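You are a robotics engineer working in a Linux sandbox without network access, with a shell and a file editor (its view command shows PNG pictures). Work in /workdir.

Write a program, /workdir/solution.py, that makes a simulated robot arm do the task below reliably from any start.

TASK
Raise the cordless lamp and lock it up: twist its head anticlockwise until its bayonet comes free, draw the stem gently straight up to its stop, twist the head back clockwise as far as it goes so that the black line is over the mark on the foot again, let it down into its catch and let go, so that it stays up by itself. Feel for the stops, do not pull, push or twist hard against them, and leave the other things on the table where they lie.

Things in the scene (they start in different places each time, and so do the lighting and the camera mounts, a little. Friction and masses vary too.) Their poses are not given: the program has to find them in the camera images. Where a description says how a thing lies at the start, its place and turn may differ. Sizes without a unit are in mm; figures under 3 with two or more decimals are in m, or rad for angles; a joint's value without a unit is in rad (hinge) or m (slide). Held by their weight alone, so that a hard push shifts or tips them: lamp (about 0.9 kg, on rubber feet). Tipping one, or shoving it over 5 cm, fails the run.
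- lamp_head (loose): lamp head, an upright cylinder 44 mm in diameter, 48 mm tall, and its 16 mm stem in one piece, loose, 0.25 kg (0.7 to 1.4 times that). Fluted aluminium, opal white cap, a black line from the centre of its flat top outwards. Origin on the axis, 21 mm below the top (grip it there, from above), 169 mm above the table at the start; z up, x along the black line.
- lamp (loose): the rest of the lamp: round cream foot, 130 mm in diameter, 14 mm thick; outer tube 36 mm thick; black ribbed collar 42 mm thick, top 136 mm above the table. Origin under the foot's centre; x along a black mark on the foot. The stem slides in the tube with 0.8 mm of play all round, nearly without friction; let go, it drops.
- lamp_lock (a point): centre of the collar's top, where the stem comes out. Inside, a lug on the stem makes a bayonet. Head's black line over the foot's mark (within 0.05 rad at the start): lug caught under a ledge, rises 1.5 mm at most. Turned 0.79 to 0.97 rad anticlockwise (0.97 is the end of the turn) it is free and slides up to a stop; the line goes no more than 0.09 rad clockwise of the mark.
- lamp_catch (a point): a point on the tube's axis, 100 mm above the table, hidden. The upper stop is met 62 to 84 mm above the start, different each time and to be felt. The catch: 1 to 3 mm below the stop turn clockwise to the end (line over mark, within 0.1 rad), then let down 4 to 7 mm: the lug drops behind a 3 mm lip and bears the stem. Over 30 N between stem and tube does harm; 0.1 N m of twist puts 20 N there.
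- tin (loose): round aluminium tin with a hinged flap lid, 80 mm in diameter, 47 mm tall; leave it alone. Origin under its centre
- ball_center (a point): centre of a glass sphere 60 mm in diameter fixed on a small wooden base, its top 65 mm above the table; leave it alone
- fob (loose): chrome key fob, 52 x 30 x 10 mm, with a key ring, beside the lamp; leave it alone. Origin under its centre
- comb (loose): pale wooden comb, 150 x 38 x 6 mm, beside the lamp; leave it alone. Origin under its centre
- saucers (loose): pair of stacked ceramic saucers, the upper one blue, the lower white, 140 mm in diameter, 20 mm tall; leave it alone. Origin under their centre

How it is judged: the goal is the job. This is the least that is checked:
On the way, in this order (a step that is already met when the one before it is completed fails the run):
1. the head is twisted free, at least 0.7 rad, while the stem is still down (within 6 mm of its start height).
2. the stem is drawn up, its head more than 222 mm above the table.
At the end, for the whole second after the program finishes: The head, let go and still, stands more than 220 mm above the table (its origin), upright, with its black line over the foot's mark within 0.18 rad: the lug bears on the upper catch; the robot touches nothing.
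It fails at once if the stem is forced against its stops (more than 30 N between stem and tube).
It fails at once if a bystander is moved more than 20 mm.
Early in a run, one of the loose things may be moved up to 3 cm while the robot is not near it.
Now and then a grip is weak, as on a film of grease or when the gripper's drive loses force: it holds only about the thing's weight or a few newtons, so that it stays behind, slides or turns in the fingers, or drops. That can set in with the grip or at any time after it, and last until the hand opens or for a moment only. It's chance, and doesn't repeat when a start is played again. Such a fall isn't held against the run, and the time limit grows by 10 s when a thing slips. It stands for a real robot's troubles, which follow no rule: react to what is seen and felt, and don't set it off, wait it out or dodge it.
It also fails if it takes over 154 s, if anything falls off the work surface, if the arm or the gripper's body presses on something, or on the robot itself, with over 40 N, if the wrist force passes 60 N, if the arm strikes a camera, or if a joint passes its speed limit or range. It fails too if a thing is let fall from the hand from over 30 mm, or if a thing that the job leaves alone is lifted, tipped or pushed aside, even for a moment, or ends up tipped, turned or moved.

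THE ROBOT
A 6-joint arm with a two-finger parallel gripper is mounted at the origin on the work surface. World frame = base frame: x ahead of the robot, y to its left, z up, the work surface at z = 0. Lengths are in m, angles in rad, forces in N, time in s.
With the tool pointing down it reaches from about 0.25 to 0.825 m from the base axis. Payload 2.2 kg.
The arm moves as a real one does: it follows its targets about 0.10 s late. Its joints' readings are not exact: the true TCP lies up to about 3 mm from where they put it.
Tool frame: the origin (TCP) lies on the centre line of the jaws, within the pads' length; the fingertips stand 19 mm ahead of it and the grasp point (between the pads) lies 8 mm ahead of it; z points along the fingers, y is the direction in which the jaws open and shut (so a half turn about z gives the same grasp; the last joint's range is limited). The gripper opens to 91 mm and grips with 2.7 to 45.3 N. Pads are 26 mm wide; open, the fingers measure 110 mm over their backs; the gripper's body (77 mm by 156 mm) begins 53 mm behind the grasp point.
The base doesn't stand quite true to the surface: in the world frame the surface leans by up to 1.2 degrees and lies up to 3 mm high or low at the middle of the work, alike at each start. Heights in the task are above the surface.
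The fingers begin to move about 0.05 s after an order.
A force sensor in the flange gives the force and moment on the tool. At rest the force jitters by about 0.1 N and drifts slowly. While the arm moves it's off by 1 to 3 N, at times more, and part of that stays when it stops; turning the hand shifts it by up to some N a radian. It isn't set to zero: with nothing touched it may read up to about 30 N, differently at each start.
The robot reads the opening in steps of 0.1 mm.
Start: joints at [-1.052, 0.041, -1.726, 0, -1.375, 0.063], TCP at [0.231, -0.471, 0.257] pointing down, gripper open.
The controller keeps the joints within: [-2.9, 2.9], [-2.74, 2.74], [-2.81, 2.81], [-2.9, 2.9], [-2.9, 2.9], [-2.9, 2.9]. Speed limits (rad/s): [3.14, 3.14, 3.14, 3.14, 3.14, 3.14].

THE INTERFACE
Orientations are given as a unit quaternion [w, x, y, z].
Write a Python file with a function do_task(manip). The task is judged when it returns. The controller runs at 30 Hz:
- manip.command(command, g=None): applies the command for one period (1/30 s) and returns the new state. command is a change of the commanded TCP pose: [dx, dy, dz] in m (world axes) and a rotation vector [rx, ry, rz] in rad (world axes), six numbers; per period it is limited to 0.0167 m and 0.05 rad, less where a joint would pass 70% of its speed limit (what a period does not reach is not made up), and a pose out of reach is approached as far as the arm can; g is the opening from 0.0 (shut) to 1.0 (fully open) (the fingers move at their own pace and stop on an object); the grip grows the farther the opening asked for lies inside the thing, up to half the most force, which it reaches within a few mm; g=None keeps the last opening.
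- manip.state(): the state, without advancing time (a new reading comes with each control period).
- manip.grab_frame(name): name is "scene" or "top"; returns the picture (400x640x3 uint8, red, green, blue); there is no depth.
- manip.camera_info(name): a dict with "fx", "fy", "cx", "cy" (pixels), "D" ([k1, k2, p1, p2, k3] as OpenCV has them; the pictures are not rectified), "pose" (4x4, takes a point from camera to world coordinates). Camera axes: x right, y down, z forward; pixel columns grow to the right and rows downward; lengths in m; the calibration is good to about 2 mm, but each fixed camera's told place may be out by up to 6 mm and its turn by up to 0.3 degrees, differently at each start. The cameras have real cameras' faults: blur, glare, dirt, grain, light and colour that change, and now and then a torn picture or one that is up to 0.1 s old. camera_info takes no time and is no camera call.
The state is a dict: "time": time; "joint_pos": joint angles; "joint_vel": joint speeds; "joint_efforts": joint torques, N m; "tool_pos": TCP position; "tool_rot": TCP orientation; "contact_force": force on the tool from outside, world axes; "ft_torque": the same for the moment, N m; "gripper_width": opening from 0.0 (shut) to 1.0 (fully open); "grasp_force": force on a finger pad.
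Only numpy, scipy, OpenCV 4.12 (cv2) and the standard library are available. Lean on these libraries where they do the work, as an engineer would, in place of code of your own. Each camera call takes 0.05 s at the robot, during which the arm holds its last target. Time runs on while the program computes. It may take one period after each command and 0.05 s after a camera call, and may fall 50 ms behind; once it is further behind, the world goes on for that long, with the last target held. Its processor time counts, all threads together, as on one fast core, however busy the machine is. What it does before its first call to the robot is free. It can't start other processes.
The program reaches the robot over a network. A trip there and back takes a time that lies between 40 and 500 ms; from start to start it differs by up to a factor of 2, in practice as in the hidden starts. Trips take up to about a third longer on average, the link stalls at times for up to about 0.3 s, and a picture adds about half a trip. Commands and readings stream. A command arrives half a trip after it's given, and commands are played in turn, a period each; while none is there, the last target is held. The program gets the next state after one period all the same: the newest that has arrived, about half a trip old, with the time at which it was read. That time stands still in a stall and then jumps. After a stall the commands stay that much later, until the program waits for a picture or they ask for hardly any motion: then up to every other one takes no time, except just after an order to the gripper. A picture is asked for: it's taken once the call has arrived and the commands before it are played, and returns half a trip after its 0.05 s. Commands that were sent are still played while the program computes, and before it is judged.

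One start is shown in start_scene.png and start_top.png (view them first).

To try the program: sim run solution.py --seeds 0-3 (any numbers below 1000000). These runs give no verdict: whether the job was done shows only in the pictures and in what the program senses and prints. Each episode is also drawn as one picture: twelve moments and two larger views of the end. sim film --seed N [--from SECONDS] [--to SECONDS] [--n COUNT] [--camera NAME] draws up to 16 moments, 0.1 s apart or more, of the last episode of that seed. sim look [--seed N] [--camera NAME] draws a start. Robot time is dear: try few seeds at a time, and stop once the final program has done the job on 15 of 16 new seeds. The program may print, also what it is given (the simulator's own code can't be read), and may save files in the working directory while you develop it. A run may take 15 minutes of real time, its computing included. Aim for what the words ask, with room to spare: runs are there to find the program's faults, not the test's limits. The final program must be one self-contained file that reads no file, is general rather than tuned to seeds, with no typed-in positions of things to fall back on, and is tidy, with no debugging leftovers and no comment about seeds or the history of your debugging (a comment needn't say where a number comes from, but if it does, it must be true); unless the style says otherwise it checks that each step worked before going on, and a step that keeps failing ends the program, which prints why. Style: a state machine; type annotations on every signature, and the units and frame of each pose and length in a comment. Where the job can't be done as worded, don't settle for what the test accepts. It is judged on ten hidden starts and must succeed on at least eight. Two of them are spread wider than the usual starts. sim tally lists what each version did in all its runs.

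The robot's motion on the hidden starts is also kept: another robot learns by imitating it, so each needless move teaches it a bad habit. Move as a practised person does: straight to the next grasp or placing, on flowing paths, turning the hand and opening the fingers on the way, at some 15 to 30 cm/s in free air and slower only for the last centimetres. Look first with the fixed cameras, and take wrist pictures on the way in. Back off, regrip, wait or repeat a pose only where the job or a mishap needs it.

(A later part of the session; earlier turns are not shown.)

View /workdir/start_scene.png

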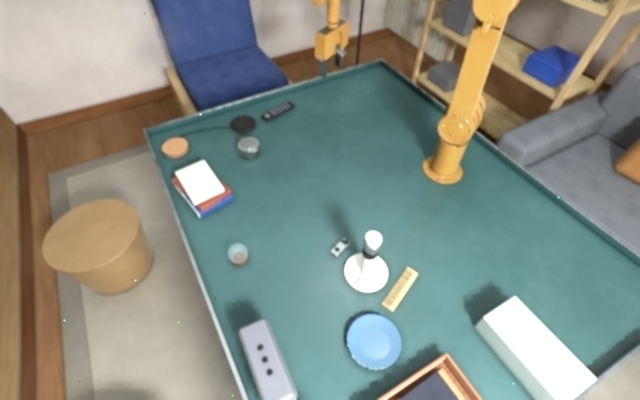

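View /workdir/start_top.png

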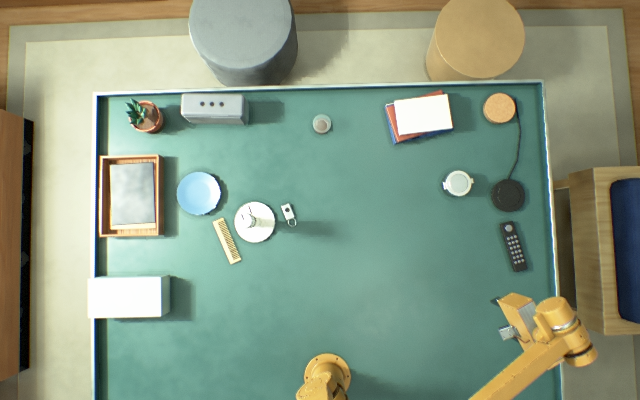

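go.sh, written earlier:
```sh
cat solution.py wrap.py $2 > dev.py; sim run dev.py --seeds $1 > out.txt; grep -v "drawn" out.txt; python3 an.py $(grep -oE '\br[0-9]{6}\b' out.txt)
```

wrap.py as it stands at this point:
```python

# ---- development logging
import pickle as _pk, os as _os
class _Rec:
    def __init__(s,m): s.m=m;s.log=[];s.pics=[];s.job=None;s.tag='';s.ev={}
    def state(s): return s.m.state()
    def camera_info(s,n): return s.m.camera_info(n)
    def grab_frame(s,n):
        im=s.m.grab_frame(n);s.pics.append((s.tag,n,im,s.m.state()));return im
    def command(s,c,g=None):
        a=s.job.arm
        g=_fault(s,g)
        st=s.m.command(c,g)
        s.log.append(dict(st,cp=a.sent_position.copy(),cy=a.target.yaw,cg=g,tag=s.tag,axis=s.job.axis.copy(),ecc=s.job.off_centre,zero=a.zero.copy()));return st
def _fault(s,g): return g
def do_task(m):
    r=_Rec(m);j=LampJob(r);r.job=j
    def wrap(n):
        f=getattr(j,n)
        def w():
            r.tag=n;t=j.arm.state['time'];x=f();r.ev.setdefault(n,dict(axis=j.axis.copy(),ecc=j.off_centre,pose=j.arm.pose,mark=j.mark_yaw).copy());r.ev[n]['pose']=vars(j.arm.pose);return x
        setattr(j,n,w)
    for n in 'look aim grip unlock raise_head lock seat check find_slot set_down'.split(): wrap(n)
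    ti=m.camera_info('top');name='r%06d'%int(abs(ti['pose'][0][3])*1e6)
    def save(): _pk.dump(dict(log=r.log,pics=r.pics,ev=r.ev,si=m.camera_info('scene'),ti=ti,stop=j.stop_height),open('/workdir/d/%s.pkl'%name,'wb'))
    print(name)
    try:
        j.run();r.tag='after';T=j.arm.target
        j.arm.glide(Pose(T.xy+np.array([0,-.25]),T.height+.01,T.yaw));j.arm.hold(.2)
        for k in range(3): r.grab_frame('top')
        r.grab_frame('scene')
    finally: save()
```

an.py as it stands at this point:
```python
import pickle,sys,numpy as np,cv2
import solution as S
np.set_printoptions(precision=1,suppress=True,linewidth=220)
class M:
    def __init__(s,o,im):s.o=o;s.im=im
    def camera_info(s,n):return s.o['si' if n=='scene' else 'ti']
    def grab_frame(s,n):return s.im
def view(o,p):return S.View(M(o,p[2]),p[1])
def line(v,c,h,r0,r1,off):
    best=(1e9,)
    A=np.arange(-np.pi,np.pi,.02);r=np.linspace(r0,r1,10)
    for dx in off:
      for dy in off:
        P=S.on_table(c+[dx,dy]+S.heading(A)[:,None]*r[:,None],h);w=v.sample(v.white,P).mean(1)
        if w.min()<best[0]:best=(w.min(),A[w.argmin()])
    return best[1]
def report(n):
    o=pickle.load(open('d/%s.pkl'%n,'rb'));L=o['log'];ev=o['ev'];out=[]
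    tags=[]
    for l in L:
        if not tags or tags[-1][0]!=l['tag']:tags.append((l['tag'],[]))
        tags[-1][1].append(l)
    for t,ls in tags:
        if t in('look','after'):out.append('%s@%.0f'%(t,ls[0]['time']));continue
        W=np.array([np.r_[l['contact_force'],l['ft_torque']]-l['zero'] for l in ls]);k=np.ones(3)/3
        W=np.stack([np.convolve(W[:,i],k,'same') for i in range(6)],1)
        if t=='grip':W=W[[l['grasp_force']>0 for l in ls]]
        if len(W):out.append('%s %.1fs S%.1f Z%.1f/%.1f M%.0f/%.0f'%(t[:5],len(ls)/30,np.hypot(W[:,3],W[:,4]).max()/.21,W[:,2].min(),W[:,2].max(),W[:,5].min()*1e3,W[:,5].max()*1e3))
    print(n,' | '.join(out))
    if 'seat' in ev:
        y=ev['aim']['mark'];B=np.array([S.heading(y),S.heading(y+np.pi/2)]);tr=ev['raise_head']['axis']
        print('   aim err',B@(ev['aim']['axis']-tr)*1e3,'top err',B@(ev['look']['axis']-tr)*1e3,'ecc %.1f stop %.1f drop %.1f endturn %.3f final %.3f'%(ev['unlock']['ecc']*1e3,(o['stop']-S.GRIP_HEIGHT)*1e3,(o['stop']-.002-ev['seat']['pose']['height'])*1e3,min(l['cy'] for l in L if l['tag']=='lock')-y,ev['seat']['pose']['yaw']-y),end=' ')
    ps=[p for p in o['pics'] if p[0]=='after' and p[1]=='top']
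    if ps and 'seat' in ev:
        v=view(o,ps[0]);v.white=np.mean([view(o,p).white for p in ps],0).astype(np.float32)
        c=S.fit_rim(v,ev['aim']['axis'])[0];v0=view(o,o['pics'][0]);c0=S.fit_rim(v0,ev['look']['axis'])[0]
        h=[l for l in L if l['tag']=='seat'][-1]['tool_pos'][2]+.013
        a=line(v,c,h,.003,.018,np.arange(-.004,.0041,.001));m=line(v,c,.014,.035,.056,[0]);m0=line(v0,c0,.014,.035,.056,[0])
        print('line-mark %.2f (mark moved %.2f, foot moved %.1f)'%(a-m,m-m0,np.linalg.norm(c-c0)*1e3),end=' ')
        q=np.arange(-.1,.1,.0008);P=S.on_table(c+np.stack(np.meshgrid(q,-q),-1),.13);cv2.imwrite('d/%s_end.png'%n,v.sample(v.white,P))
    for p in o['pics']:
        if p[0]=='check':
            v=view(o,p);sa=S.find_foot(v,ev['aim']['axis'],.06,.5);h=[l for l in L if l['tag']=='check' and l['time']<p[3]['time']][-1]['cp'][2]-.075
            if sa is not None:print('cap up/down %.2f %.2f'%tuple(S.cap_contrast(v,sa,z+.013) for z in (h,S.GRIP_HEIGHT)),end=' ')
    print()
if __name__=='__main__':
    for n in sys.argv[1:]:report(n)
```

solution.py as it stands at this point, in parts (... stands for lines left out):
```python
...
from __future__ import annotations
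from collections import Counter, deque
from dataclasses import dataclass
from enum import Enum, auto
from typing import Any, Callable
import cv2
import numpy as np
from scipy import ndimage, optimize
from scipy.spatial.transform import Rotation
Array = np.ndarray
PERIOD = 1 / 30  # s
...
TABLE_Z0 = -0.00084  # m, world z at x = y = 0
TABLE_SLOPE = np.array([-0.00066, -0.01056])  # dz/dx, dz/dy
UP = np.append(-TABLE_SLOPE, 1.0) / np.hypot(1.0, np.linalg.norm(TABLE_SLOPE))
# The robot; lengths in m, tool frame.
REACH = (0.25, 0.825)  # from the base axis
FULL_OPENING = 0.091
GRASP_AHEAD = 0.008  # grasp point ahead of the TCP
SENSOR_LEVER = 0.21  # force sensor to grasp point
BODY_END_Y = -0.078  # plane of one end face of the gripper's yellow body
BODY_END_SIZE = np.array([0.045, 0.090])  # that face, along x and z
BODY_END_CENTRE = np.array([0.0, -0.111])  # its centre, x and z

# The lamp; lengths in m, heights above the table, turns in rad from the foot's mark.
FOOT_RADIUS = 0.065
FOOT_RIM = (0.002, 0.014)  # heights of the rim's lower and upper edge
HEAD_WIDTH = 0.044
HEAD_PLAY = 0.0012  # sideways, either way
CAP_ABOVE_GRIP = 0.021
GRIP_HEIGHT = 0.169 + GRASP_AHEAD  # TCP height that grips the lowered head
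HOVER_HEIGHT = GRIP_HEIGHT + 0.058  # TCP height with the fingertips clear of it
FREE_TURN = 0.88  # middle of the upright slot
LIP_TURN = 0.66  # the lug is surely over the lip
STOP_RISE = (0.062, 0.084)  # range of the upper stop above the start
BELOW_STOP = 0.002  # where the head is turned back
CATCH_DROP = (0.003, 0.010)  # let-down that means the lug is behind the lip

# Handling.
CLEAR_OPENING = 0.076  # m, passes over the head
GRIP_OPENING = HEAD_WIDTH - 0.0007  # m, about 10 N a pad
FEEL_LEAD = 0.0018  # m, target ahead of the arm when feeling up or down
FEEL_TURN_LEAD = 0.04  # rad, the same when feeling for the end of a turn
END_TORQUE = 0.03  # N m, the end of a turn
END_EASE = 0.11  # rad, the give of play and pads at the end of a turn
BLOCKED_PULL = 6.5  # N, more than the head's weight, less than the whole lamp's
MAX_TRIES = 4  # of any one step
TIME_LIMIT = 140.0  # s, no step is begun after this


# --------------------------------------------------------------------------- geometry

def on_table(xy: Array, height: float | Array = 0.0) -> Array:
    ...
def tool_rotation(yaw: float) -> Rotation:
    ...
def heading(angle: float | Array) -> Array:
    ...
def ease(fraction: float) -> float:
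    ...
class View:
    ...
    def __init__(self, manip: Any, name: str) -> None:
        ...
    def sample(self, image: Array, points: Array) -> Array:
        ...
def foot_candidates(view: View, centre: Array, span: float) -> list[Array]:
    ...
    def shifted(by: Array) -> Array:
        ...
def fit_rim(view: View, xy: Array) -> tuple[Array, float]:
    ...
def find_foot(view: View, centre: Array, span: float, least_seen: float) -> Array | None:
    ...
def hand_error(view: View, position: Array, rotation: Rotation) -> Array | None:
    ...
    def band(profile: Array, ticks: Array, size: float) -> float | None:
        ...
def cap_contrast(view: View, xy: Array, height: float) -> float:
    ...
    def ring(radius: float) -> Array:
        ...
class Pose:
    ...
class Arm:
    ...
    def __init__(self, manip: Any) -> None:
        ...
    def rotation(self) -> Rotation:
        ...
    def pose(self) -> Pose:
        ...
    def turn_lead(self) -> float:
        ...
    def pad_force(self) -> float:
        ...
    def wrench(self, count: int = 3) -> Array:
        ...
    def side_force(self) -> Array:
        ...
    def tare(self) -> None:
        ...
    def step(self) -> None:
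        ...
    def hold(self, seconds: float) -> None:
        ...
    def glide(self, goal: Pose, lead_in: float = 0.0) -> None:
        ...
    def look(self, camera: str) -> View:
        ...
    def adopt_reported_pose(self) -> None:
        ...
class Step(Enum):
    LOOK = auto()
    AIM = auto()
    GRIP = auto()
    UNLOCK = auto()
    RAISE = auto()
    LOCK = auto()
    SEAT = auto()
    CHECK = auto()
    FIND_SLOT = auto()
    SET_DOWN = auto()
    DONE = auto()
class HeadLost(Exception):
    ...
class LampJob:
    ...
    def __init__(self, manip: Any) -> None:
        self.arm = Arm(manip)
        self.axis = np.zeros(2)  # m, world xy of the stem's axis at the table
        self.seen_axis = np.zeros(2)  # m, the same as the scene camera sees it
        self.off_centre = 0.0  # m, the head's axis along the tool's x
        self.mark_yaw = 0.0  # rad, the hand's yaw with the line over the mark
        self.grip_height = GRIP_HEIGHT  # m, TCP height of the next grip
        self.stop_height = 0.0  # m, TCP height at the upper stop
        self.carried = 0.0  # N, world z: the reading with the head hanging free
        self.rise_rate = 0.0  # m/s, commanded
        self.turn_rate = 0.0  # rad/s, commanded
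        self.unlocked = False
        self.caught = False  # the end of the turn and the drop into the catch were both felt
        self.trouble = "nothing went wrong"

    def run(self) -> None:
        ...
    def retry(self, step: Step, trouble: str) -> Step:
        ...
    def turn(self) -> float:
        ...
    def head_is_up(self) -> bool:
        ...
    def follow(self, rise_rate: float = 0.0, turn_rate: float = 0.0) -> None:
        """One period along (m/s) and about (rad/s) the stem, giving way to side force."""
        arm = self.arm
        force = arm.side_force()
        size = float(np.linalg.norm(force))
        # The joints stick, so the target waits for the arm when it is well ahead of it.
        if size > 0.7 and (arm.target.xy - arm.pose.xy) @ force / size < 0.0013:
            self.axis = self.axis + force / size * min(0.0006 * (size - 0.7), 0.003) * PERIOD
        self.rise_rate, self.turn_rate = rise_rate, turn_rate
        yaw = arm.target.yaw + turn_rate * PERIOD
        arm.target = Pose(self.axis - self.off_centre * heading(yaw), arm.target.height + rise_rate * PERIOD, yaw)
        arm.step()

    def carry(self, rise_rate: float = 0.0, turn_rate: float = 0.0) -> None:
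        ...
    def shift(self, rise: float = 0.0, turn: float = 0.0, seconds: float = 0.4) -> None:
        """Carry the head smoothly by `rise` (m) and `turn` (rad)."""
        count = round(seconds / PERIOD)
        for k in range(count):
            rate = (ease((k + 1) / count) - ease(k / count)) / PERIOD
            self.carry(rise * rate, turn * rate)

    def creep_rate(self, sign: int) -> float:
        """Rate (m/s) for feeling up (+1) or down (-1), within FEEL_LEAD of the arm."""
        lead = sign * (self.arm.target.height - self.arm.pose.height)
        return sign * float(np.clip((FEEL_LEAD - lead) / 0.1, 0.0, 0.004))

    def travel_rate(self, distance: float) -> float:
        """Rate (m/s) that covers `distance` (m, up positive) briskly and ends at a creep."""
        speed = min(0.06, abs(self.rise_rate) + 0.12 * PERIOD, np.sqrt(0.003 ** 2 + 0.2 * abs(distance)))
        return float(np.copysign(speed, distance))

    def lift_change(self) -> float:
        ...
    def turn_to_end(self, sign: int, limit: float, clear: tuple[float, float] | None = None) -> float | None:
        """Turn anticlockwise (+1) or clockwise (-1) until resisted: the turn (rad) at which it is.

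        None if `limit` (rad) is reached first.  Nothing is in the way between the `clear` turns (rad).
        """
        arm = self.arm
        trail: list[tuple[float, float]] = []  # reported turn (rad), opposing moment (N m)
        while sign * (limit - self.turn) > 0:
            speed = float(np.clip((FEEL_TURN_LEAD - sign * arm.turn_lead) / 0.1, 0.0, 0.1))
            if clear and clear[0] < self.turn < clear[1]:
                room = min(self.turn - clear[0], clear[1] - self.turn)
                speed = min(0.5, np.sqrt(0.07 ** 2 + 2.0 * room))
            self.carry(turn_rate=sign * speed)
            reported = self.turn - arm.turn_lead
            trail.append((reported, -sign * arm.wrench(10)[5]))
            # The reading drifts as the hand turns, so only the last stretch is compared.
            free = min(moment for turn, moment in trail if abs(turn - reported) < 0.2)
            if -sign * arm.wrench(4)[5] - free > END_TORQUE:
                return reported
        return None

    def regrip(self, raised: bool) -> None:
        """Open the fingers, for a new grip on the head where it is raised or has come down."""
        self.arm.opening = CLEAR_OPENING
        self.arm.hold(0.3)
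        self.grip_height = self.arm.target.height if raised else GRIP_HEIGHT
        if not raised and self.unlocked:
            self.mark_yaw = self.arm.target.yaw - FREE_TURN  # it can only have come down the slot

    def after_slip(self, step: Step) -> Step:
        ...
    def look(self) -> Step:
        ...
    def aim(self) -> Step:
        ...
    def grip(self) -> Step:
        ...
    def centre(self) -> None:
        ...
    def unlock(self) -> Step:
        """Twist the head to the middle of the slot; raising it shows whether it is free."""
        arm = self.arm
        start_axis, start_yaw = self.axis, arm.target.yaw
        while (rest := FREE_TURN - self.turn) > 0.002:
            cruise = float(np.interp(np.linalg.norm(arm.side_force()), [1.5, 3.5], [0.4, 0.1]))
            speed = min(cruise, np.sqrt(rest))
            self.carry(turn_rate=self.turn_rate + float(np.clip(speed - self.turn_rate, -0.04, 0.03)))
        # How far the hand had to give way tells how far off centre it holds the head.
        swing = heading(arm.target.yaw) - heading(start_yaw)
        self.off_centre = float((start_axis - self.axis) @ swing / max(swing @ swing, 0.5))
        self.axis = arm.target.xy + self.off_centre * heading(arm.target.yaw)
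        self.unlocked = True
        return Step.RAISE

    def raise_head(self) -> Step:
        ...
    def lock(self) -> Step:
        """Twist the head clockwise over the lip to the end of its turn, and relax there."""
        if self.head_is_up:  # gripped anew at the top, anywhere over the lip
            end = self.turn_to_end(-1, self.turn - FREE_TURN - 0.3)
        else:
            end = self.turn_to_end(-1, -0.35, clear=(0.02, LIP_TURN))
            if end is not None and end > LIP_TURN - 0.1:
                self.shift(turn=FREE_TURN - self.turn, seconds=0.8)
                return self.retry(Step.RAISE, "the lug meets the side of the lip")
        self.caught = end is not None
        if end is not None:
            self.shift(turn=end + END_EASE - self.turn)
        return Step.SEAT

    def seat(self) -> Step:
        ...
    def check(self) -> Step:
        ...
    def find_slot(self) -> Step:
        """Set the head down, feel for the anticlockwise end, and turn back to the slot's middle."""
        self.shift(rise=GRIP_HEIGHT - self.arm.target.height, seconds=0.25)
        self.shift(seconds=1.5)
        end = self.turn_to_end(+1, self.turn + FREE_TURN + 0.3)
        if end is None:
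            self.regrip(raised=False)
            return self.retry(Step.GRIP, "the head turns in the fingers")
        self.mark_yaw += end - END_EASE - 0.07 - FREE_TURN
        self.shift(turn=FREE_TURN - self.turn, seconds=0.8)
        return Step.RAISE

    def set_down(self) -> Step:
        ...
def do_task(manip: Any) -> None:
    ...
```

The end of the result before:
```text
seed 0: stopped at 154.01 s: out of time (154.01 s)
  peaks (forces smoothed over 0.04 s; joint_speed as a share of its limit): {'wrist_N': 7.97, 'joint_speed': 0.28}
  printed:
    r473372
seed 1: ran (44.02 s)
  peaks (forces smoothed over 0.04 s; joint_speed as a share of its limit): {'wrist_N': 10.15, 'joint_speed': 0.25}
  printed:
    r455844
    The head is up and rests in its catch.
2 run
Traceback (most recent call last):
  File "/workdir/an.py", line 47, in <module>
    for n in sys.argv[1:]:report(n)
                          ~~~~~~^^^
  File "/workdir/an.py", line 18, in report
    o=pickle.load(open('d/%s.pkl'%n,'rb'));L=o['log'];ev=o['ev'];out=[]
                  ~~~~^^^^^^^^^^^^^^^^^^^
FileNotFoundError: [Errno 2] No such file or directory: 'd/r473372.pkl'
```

```bash
cd /workdir; sed -i "s/^        st=s.m.command(c,g)/        st=s.m.command(c,g)\n        if len(s.log)>200 and all(l['tag']==s.tag for l in s.log[-750::25]) and len(s.log)>750: raise RuntimeError('stuck in '+s.tag)/" wrap.py; python3 an.py r455844; python3 pl.py r455844 5; cp pics/pl.png pics/pl1.png; bash go.sh 0;  python3 pl.py r473372 5
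```

View /workdir/pics/pl1.png

View /workdir/pics/pl.png

```text
r455844 look@0 | grip 4.7s S0.4 Z0.1/0.4 M-4/9 | unloc 2.7s S1.1 Z-0.6/0.8 M-11/18 | raise 13.5s S1.6 Z-10.8/1.1 M-15/29 | lock 8.0s S4.3 Z-2.7/-0.6 M-10/37 | seat 2.8s S4.6 Z-2.5/0.4 M-10/31 | check 1.4s S2.3 Z-1.3/6.8 M-13/23 | after@38
   aim err [0.2 0.5] top err [-9.2  4.3] ecc 0.2 stop 74.1 drop 5.2 endturn -0.131 final 0.014 line-mark 0.10 (mark moved 3.30, foot moved 1.9) cap up/down 0.80 -0.00 
seed 0: stopped at 37.66 s: the program stopped with an error, or used up its computing time (37.66 s)
  peaks (forces smoothed over 0.04 s; joint_speed as a share of its limit): {'wrist_N': 7.97, 'joint_speed': 0.28}
  printed:
    Traceback (most recent call last):
      File "/workdir/dev.py", line 675, in do_task
        j.run();r.tag='after';T=j.arm.target
        ~~~~~^^
      File "/workdir/dev.py", line 351, in run
        step = actions[step]()
      File "/workdir/dev.py", line 668, in w
        r.tag=n;t=j.arm.state['time'];x=f();r.ev.setdefault(n,dict(axis=j.axis.copy(),ecc=j.off_centre,pose=j.arm.pose,mark=j.mark_yaw).copy());r.ev[n]['pose']=vars(j.arm.pose);return x
                                        ~^^
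      File "/workdir/dev.py", line 550, in raise_head
        self.carry(self.creep_rate(+1))
        ~~~~~~~~~~^^^^^^^^^^^^^^^^^^^^^
      File "/workdir/dev.py", line 389, in carry
        self.follow(rise_rate, turn_rate)
        ~~~~~~~~~~~^^^^^^^^^^^^^^^^^^^^^^
      File "/workdir/dev.py", line 385, in follow
        arm.step()
        ~~~~~~~~^^
      File "/workdir/dev.py", line 265, in step
        self.state = self.manip.command(change, self.opening / FULL_OPENING)
                     ~~~~~~~~~~~~~~~~~~^^^^^^^^^^^^^^^^^^^^^^^^^^^^^^^^^^^^^
      File "/workdir/dev.py", line 660, in command
        if len(s.log)>200 and all(l['tag']==s.tag for l in s.log[-750::25]) and len(s.log)>750: raise RuntimeError('stuck in '+s.tag)
                                                                                                ^^^^^^^^^^^^^^^^^^^^^^^^^^^^^^^^^^^^^
    RuntimeError: stuck in raise_head
    r473372
1 run
r473372 look@1 | grip 4.8s S0.4 Z0.1/0.3 M-4/1 | unloc 3.2s S4.7 Z-0.1/4.2 M-49/6 | raise 25.0s S5.0 Z3.1/8.8 M-57/-26

[ WARN:0@0.514] global loadsave.cpp:1063 imwrite_ Unsupported depth image for selected encoder is fallbacked to CV_8U.
```

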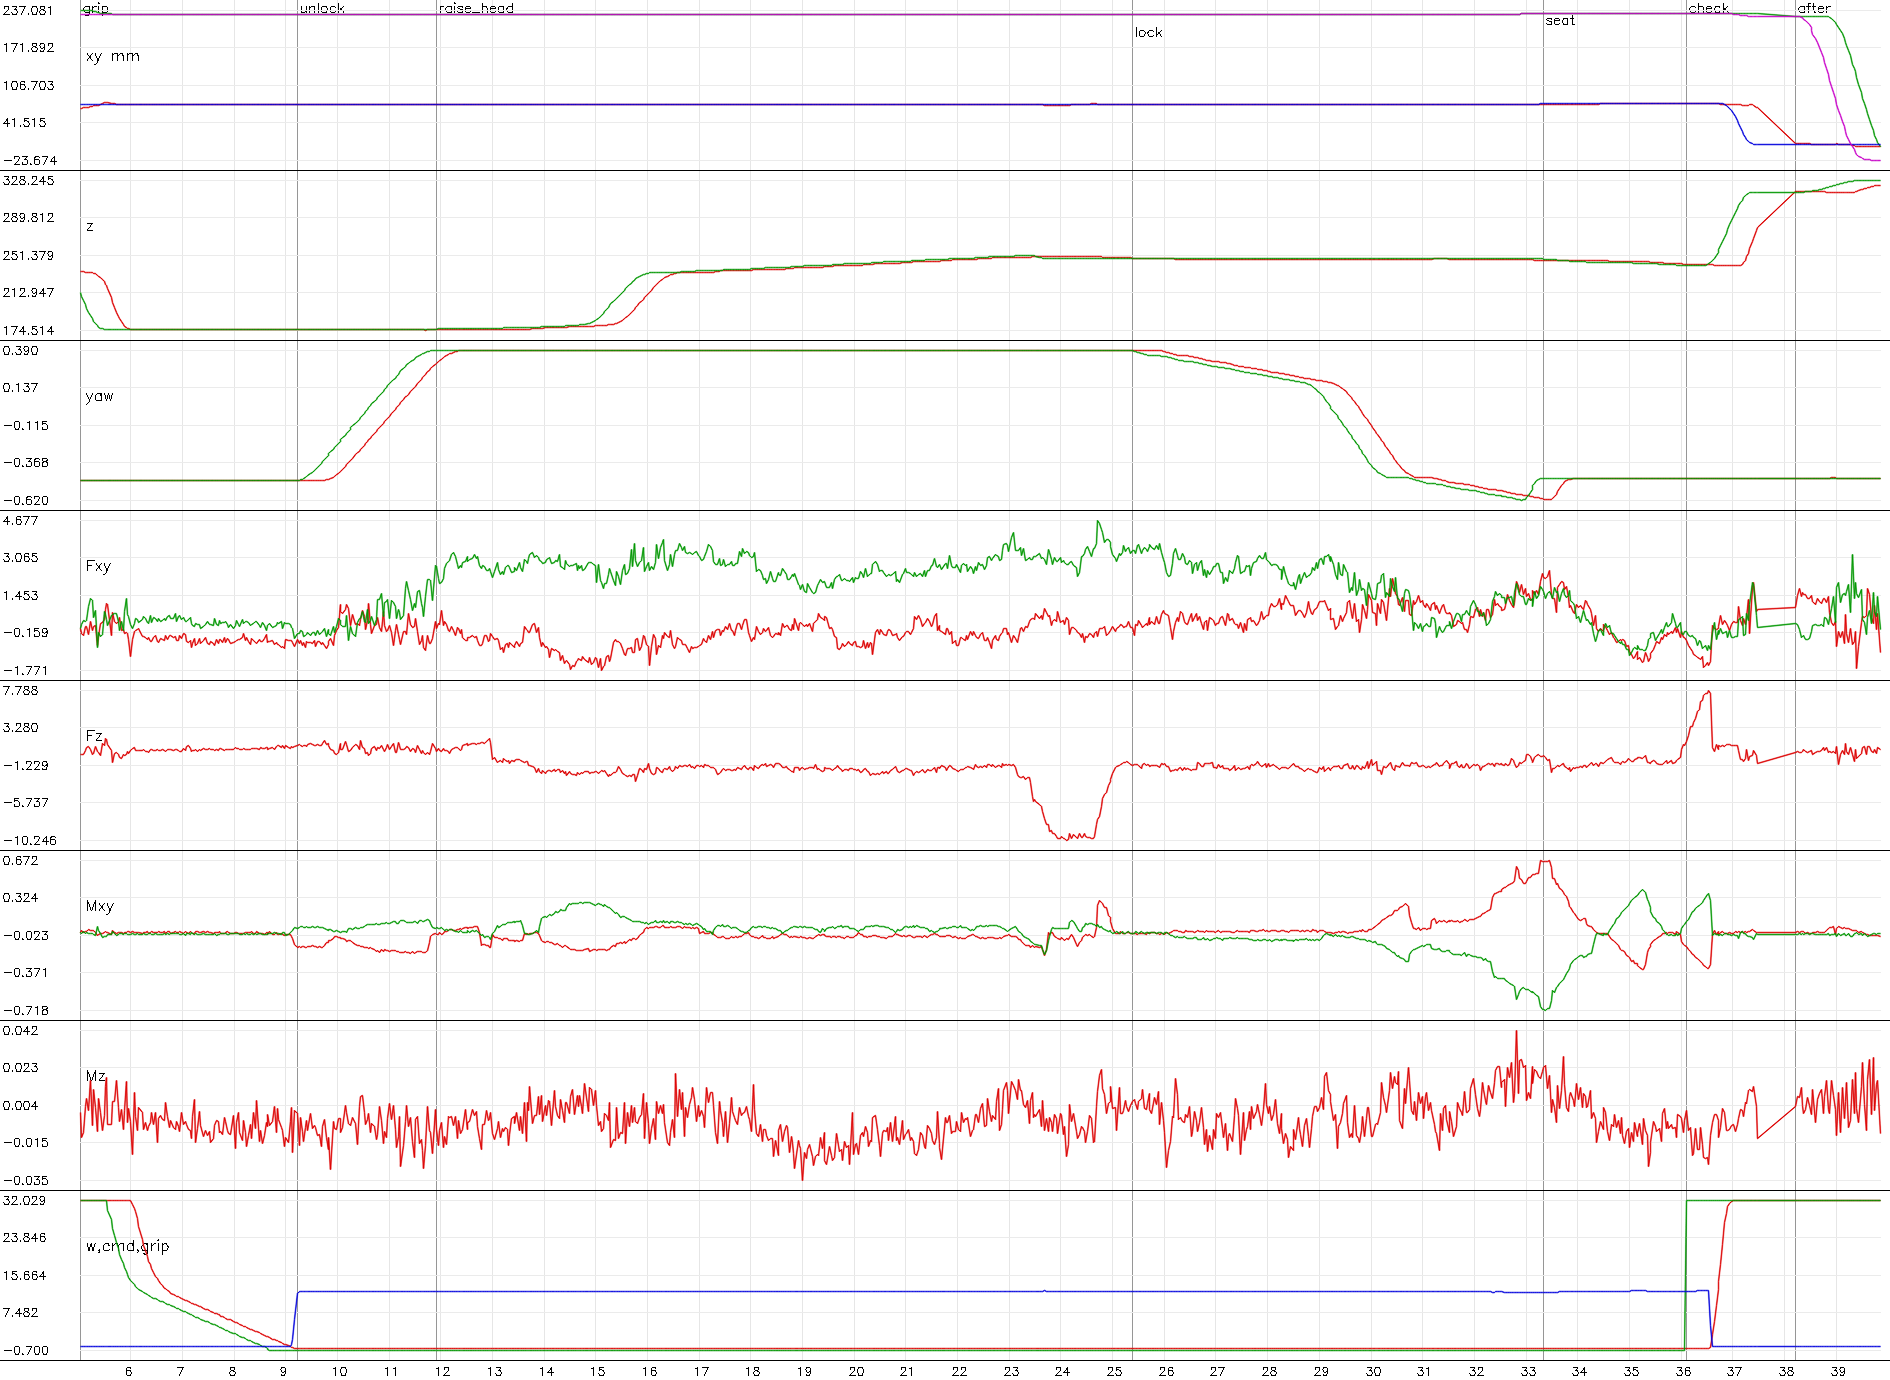

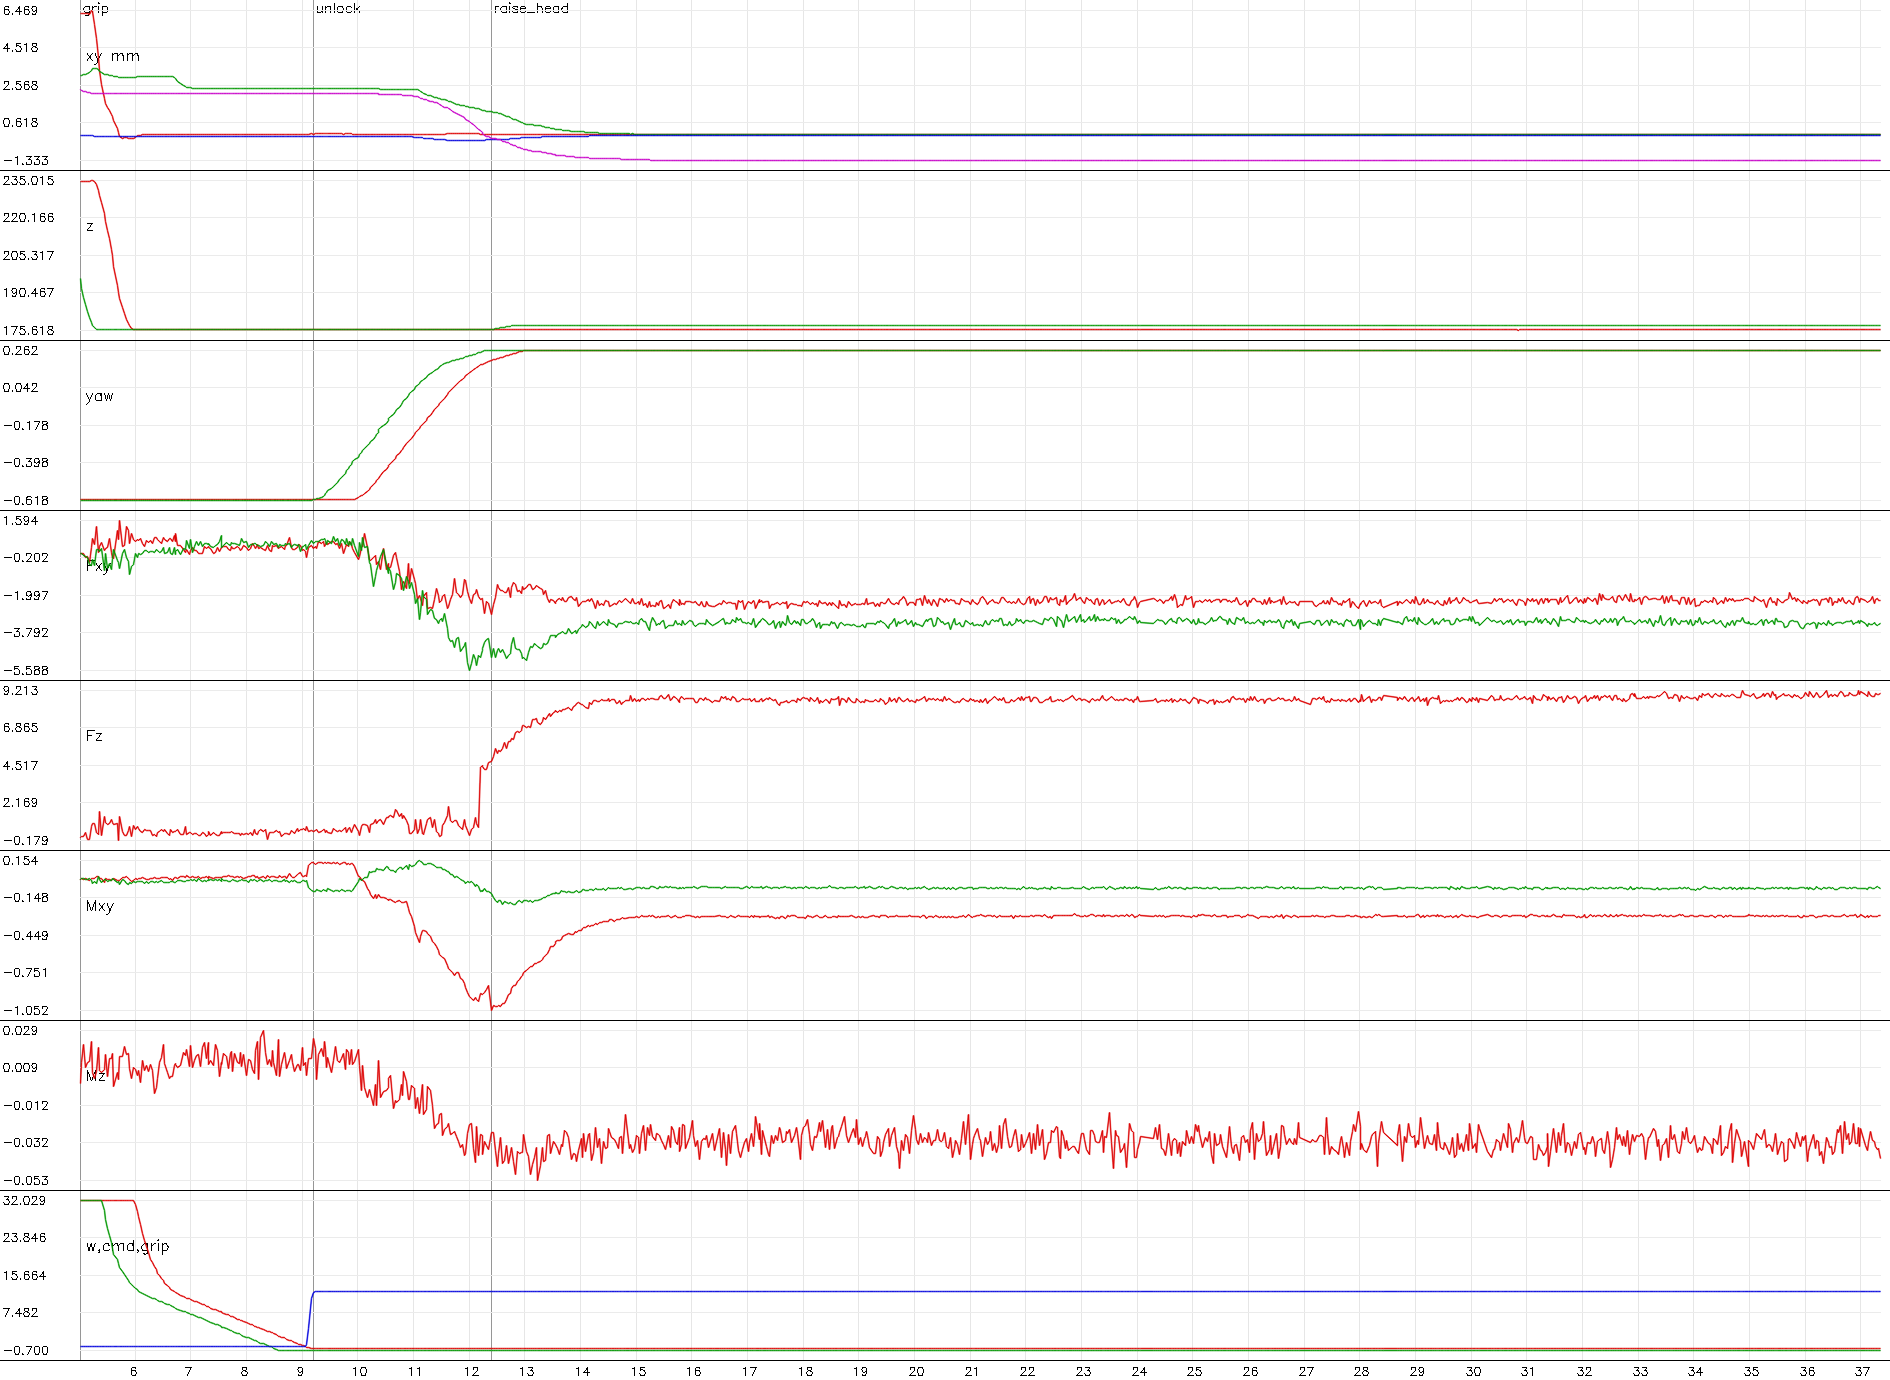

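```bash
cd /workdir; python3 - <<'E'
s=open('solution.py').read()
def rep(a,b):
    global s
    assert s.count(a)==1,a
    s=s.replace(a,b)
rep("""    def creep_rate(self, sign: int) -> float:
        \"\"\"Rate (m/s) for feeling up (+1) or down (-1), within FEEL_LEAD of the arm.\"\"\"
        lead = sign * (self.arm.target.height - self.arm.pose.height)
        return sign * float(np.clip((FEEL_LEAD - lead) / 0.1, 0.0, 0.004))
""","""    def creep_rate(self, sign: int, most_lead: float = FEEL_LEAD) -> float:
        \"\"\"Rate (m/s) for feeling up (+1) or down (-1) about `most_lead` (m) ahead of the arm.

        It never falls to nothing, because a sticking joint needs a growing lead to break free.
        \"\"\"
        lead = sign * (self.arm.target.height - self.arm.pose.height)
        return sign * float(np.clip((most_lead - lead) / 0.1, 0.0007, 2.2 * most_lead))
""")
rep("""            self.carry(self.creep_rate(+1))
            if arm.wrench()[2] < -BLOCKED_PULL:""","""            self.carry(self.creep_rate(+1, 2 * FEEL_LEAD))
            if arm.wrench()[2] < -BLOCKED_PULL:""")
rep("""            self.carry(turn_rate=self.turn_rate + float(np.clip(speed - self.turn_rate, -0.04, 0.03)))
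""","""            turn_rate = self.turn_rate + float(np.clip(speed - self.turn_rate, -0.04, 0.03))
            self.carry(UNLOCK_RISE / FREE_TURN * turn_rate, turn_rate)
""")
rep("STOP_RISE =","UNLOCK_RISE = 0.0007  # half the room under the ledge\nSTOP_RISE =")
rep("""        if size > 0.7 and (arm.target.xy - arm.pose.xy) @ force / size < 0.0013:
            self.axis = self.axis + force / size * min(0.0006 * (size - 0.7), 0.003) * PERIOD
""","""        lead = (arm.target.xy - arm.pose.xy) @ force / max(size, 0.1)
        if size > self.firmness:
            speed = min(0.0006 * (size - self.firmness), 0.003 if lead < 0.0013 else 0.0004)
            self.axis = self.axis + force / size * speed * PERIOD
""")
rep("""        self.unlocked = False
""","""        self.firmness = YIELD_FORCE  # N, side force at which the hand gives way
        self.unlocked = False
""")
rep("""END_TORQUE = 0.03  # N m, the end of a turn
END_EASE = 0.11  # rad, the give of play and pads at the end of a turn
""","""YIELD_FORCE = 0.7  # N, side force that is more than the sensor's drift
END_TORQUE = 0.04  # N m, the end of a turn
END_SIDE_FORCE = 2.5  # N, the lug at the end of a turn also shoves the stem aside
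END_GIVE = (0.05, 0.12)  # rad, how far play and pads have given when the end is felt
""")
a=s.index("        trail: list");b=s.index("    def regrip")
s=s[:a]+"""        trail: list[tuple[float, float]] = []  # reported turn (rad), opposing moment (N m)
        while sign * (limit - self.turn) > 0:
            speed = float(np.clip((FEEL_TURN_LEAD - sign * arm.turn_lead) / 0.1, 0.02, 0.1))
            if clear and clear[0] < self.turn < clear[1]:
                room = min(self.turn - clear[0], clear[1] - self.turn)
                speed = min(0.5, np.sqrt(0.07 ** 2 + 2.0 * room))
            self.carry(turn_rate=sign * speed)
            reported = self.turn - arm.turn_lead
            trail.append((reported, -sign * arm.wrench(12)[5]))
            # The reading drifts as the hand turns, so only the last stretch is compared.
            free = min(moment for turn, moment in trail if abs(turn - reported) < 0.2)
            enough = END_TORQUE
            if clear and clear[0] < reported < clear[1]:
                enough *= 1.7
            elif clear and reported <= clear[0]:
                self.firmness = END_SIDE_FORCE
                enough *= 0.5 if np.linalg.norm(arm.side_force()) > END_SIDE_FORCE else 1.0
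            if -sign * arm.wrench(5)[5] - free > enough:
                return reported
        return None

"""+s[b:]
rep("""            self.shift(turn=end + END_EASE - self.turn)
        return Step.SEAT""","""            self.shift(turn=np.clip(CATCH_TURN, end + END_GIVE[0], end + END_GIVE[1]) - self.turn)
        return Step.SEAT""")
rep("LIP_TURN =","CATCH_TURN = -0.04  # in the catch, just off the clockwise end\nLIP_TURN =")
rep("self.mark_yaw += end - END_EASE - 0.07 - FREE_TURN","self.mark_yaw += end - END_GIVE[1] - END_TURN")
rep("CATCH_TURN = -","END_TURN = 0.97  # the anticlockwise end\nCATCH_TURN = -")
rep("""            try:
                step = actions""","""            self.firmness = YIELD_FORCE
            try:
                step = actions""")
rep("BODY_END_CENTRE = np.array([0.0, -0.111])","BODY_END_CENTRE = np.array([0.0015, -0.111])")
open('solution.py','w').write(s)
s=open('an.py').read()
rep("w=v.sample(v.white,P).mean(1)","w=v.sample(v.white,P);k=int(.008/((r0+r1)/2)/.02);w=np.median(w-np.minimum(np.roll(w,k,0),np.roll(w,-k,0)),1)*.5+(w-np.minimum(np.roll(w,k,0),np.roll(w,-k,0))).mean(1)")
rep("v.sample(v.white,P))\n","v.sample(v.white,P).astype(np.uint8))\n")
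open('an.py','w').write(s)
E
bash go.sh 0,2,3,5
```

```text
seed 0: ran (48.95 s, 0.05 s of it while the program computed)
  peaks (forces smoothed over 0.04 s; joint_speed as a share of its limit): {'wrist_N': 11.82, 'joint_speed': 0.28}
  printed:
    r473372
    The head is up and rests in its catch.
seed 2: ran (37.76 s, 0.05 s of it while the program computed)
  peaks (forces smoothed over 0.04 s; joint_speed as a share of its limit): {'wrist_N': 10.93, 'joint_speed': 0.24}
  printed:
    r467268
    The head is up and rests in its catch.
seed 3: ran (44.98 s, 0.05 s of it while the program computed)
  peaks (forces smoothed over 0.04 s; joint_speed as a share of its limit): {'wrist_N': 10.15, 'joint_speed': 0.23}
  printed:
    r480297
    The head is up and rests in its catch.
seed 5: ran (40.67 s)
  peaks (forces smoothed over 0.04 s; joint_speed as a share of its limit): {'wrist_N': 11.62, 'joint_speed': 0.32}
  printed:
    r465807
    The head is up and rests in its catch.
4 run
r473372 look@1 | grip 4.7s S0.5 Z0.0/0.3 M-2/3 | unloc 2.7s S1.3 Z-0.2/1.4 M-29/8 | raise 12.9s S5.0 Z-12.2/1.2 M-35/-10 | lock 12.1s S4.7 Z-4.0/-1.8 M-29/52 | seat 3.3s S4.4 Z-3.5/-0.5 M-18/54 | check 1.4s S1.1 Z-1.1/7.7 M-1/19 | after@42
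   aim err [-1.4  1. ] top err [1.8 5.1] ecc 0.3 stop 74.8 drop 5.2 endturn -0.207 final -0.052 line-mark 0.04 (mark moved 0.02, foot moved 1.3) cap up/down 0.85 0.02 
r467268 look@0 | grip 4.5s S1.6 Z-0.8/0.3 M-9/1 | unloc 2.7s S1.7 Z-1.7/-0.5 M-39/-1 | raise 8.6s S3.1 Z-11.4/0.9 M-44/-14 | lock 7.8s S2.8 Z-4.3/-2.3 M-38/36 | seat 3.3s S1.9 Z-4.0/-0.7 M-6/37 | check 1.4s S1.0 Z-1.5/7.3 M-18/15 | after@32
   aim err [0.6 0.2] top err [3.5 2.6] ecc 0.2 stop 68.8 drop 5.3 endturn -0.163 final -0.039 line-mark -0.12 (mark moved 0.00, foot moved 1.0) cap up/down 0.98 -0.02 
r480297 look@1 | grip 4.6s S0.3 Z-0.3/0.1 M-6/5 | unloc 3.7s S4.8 Z-3.3/1.6 M-40/10 | raise 12.8s S4.5 Z-10.6/-1.2 M-30/-2 | lock 8.8s S3.0 Z-3.3/-1.4 M-30/28 | seat 3.2s S3.0 Z-3.2/-0.0 M-5/24 | check 1.4s S1.5 Z-1.3/6.5 M-12/4 | after@39
   aim err [2.7 0.4] top err [ 1.5 -2.6] ecc -2.4 stop 78.0 drop 5.1 endturn -0.183 final -0.040 line-mark 0.04 (mark moved 0.00, foot moved 0.5) cap up/down 0.64 -0.02 
r465807 look@0 | grip 4.5s S0.9 Z0.0/0.5 M-6/2 | unloc 3.9s S4.3 Z-0.7/9.1 M-25/273 | raise 7.9s S4.6 Z-11.3/7.3 M191/367 | lock 9.0s S5.0 Z-4.2/-1.9 M-31/328 | seat 2.5s S6.6 Z-3.6/-0.7 M-71/16 | check 1.4s S5.1 Z-0.6/7.3 M-50/-13 | after@35
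   aim err [1.6 0.6] top err [-0.2  1.7] ecc -3.1 stop 63.8 drop 4.7 endturn -0.198 final -0.045 line-mark 0.04 (mark moved 0.00, foot moved 1.6) cap up/down 0.98 0.10
```

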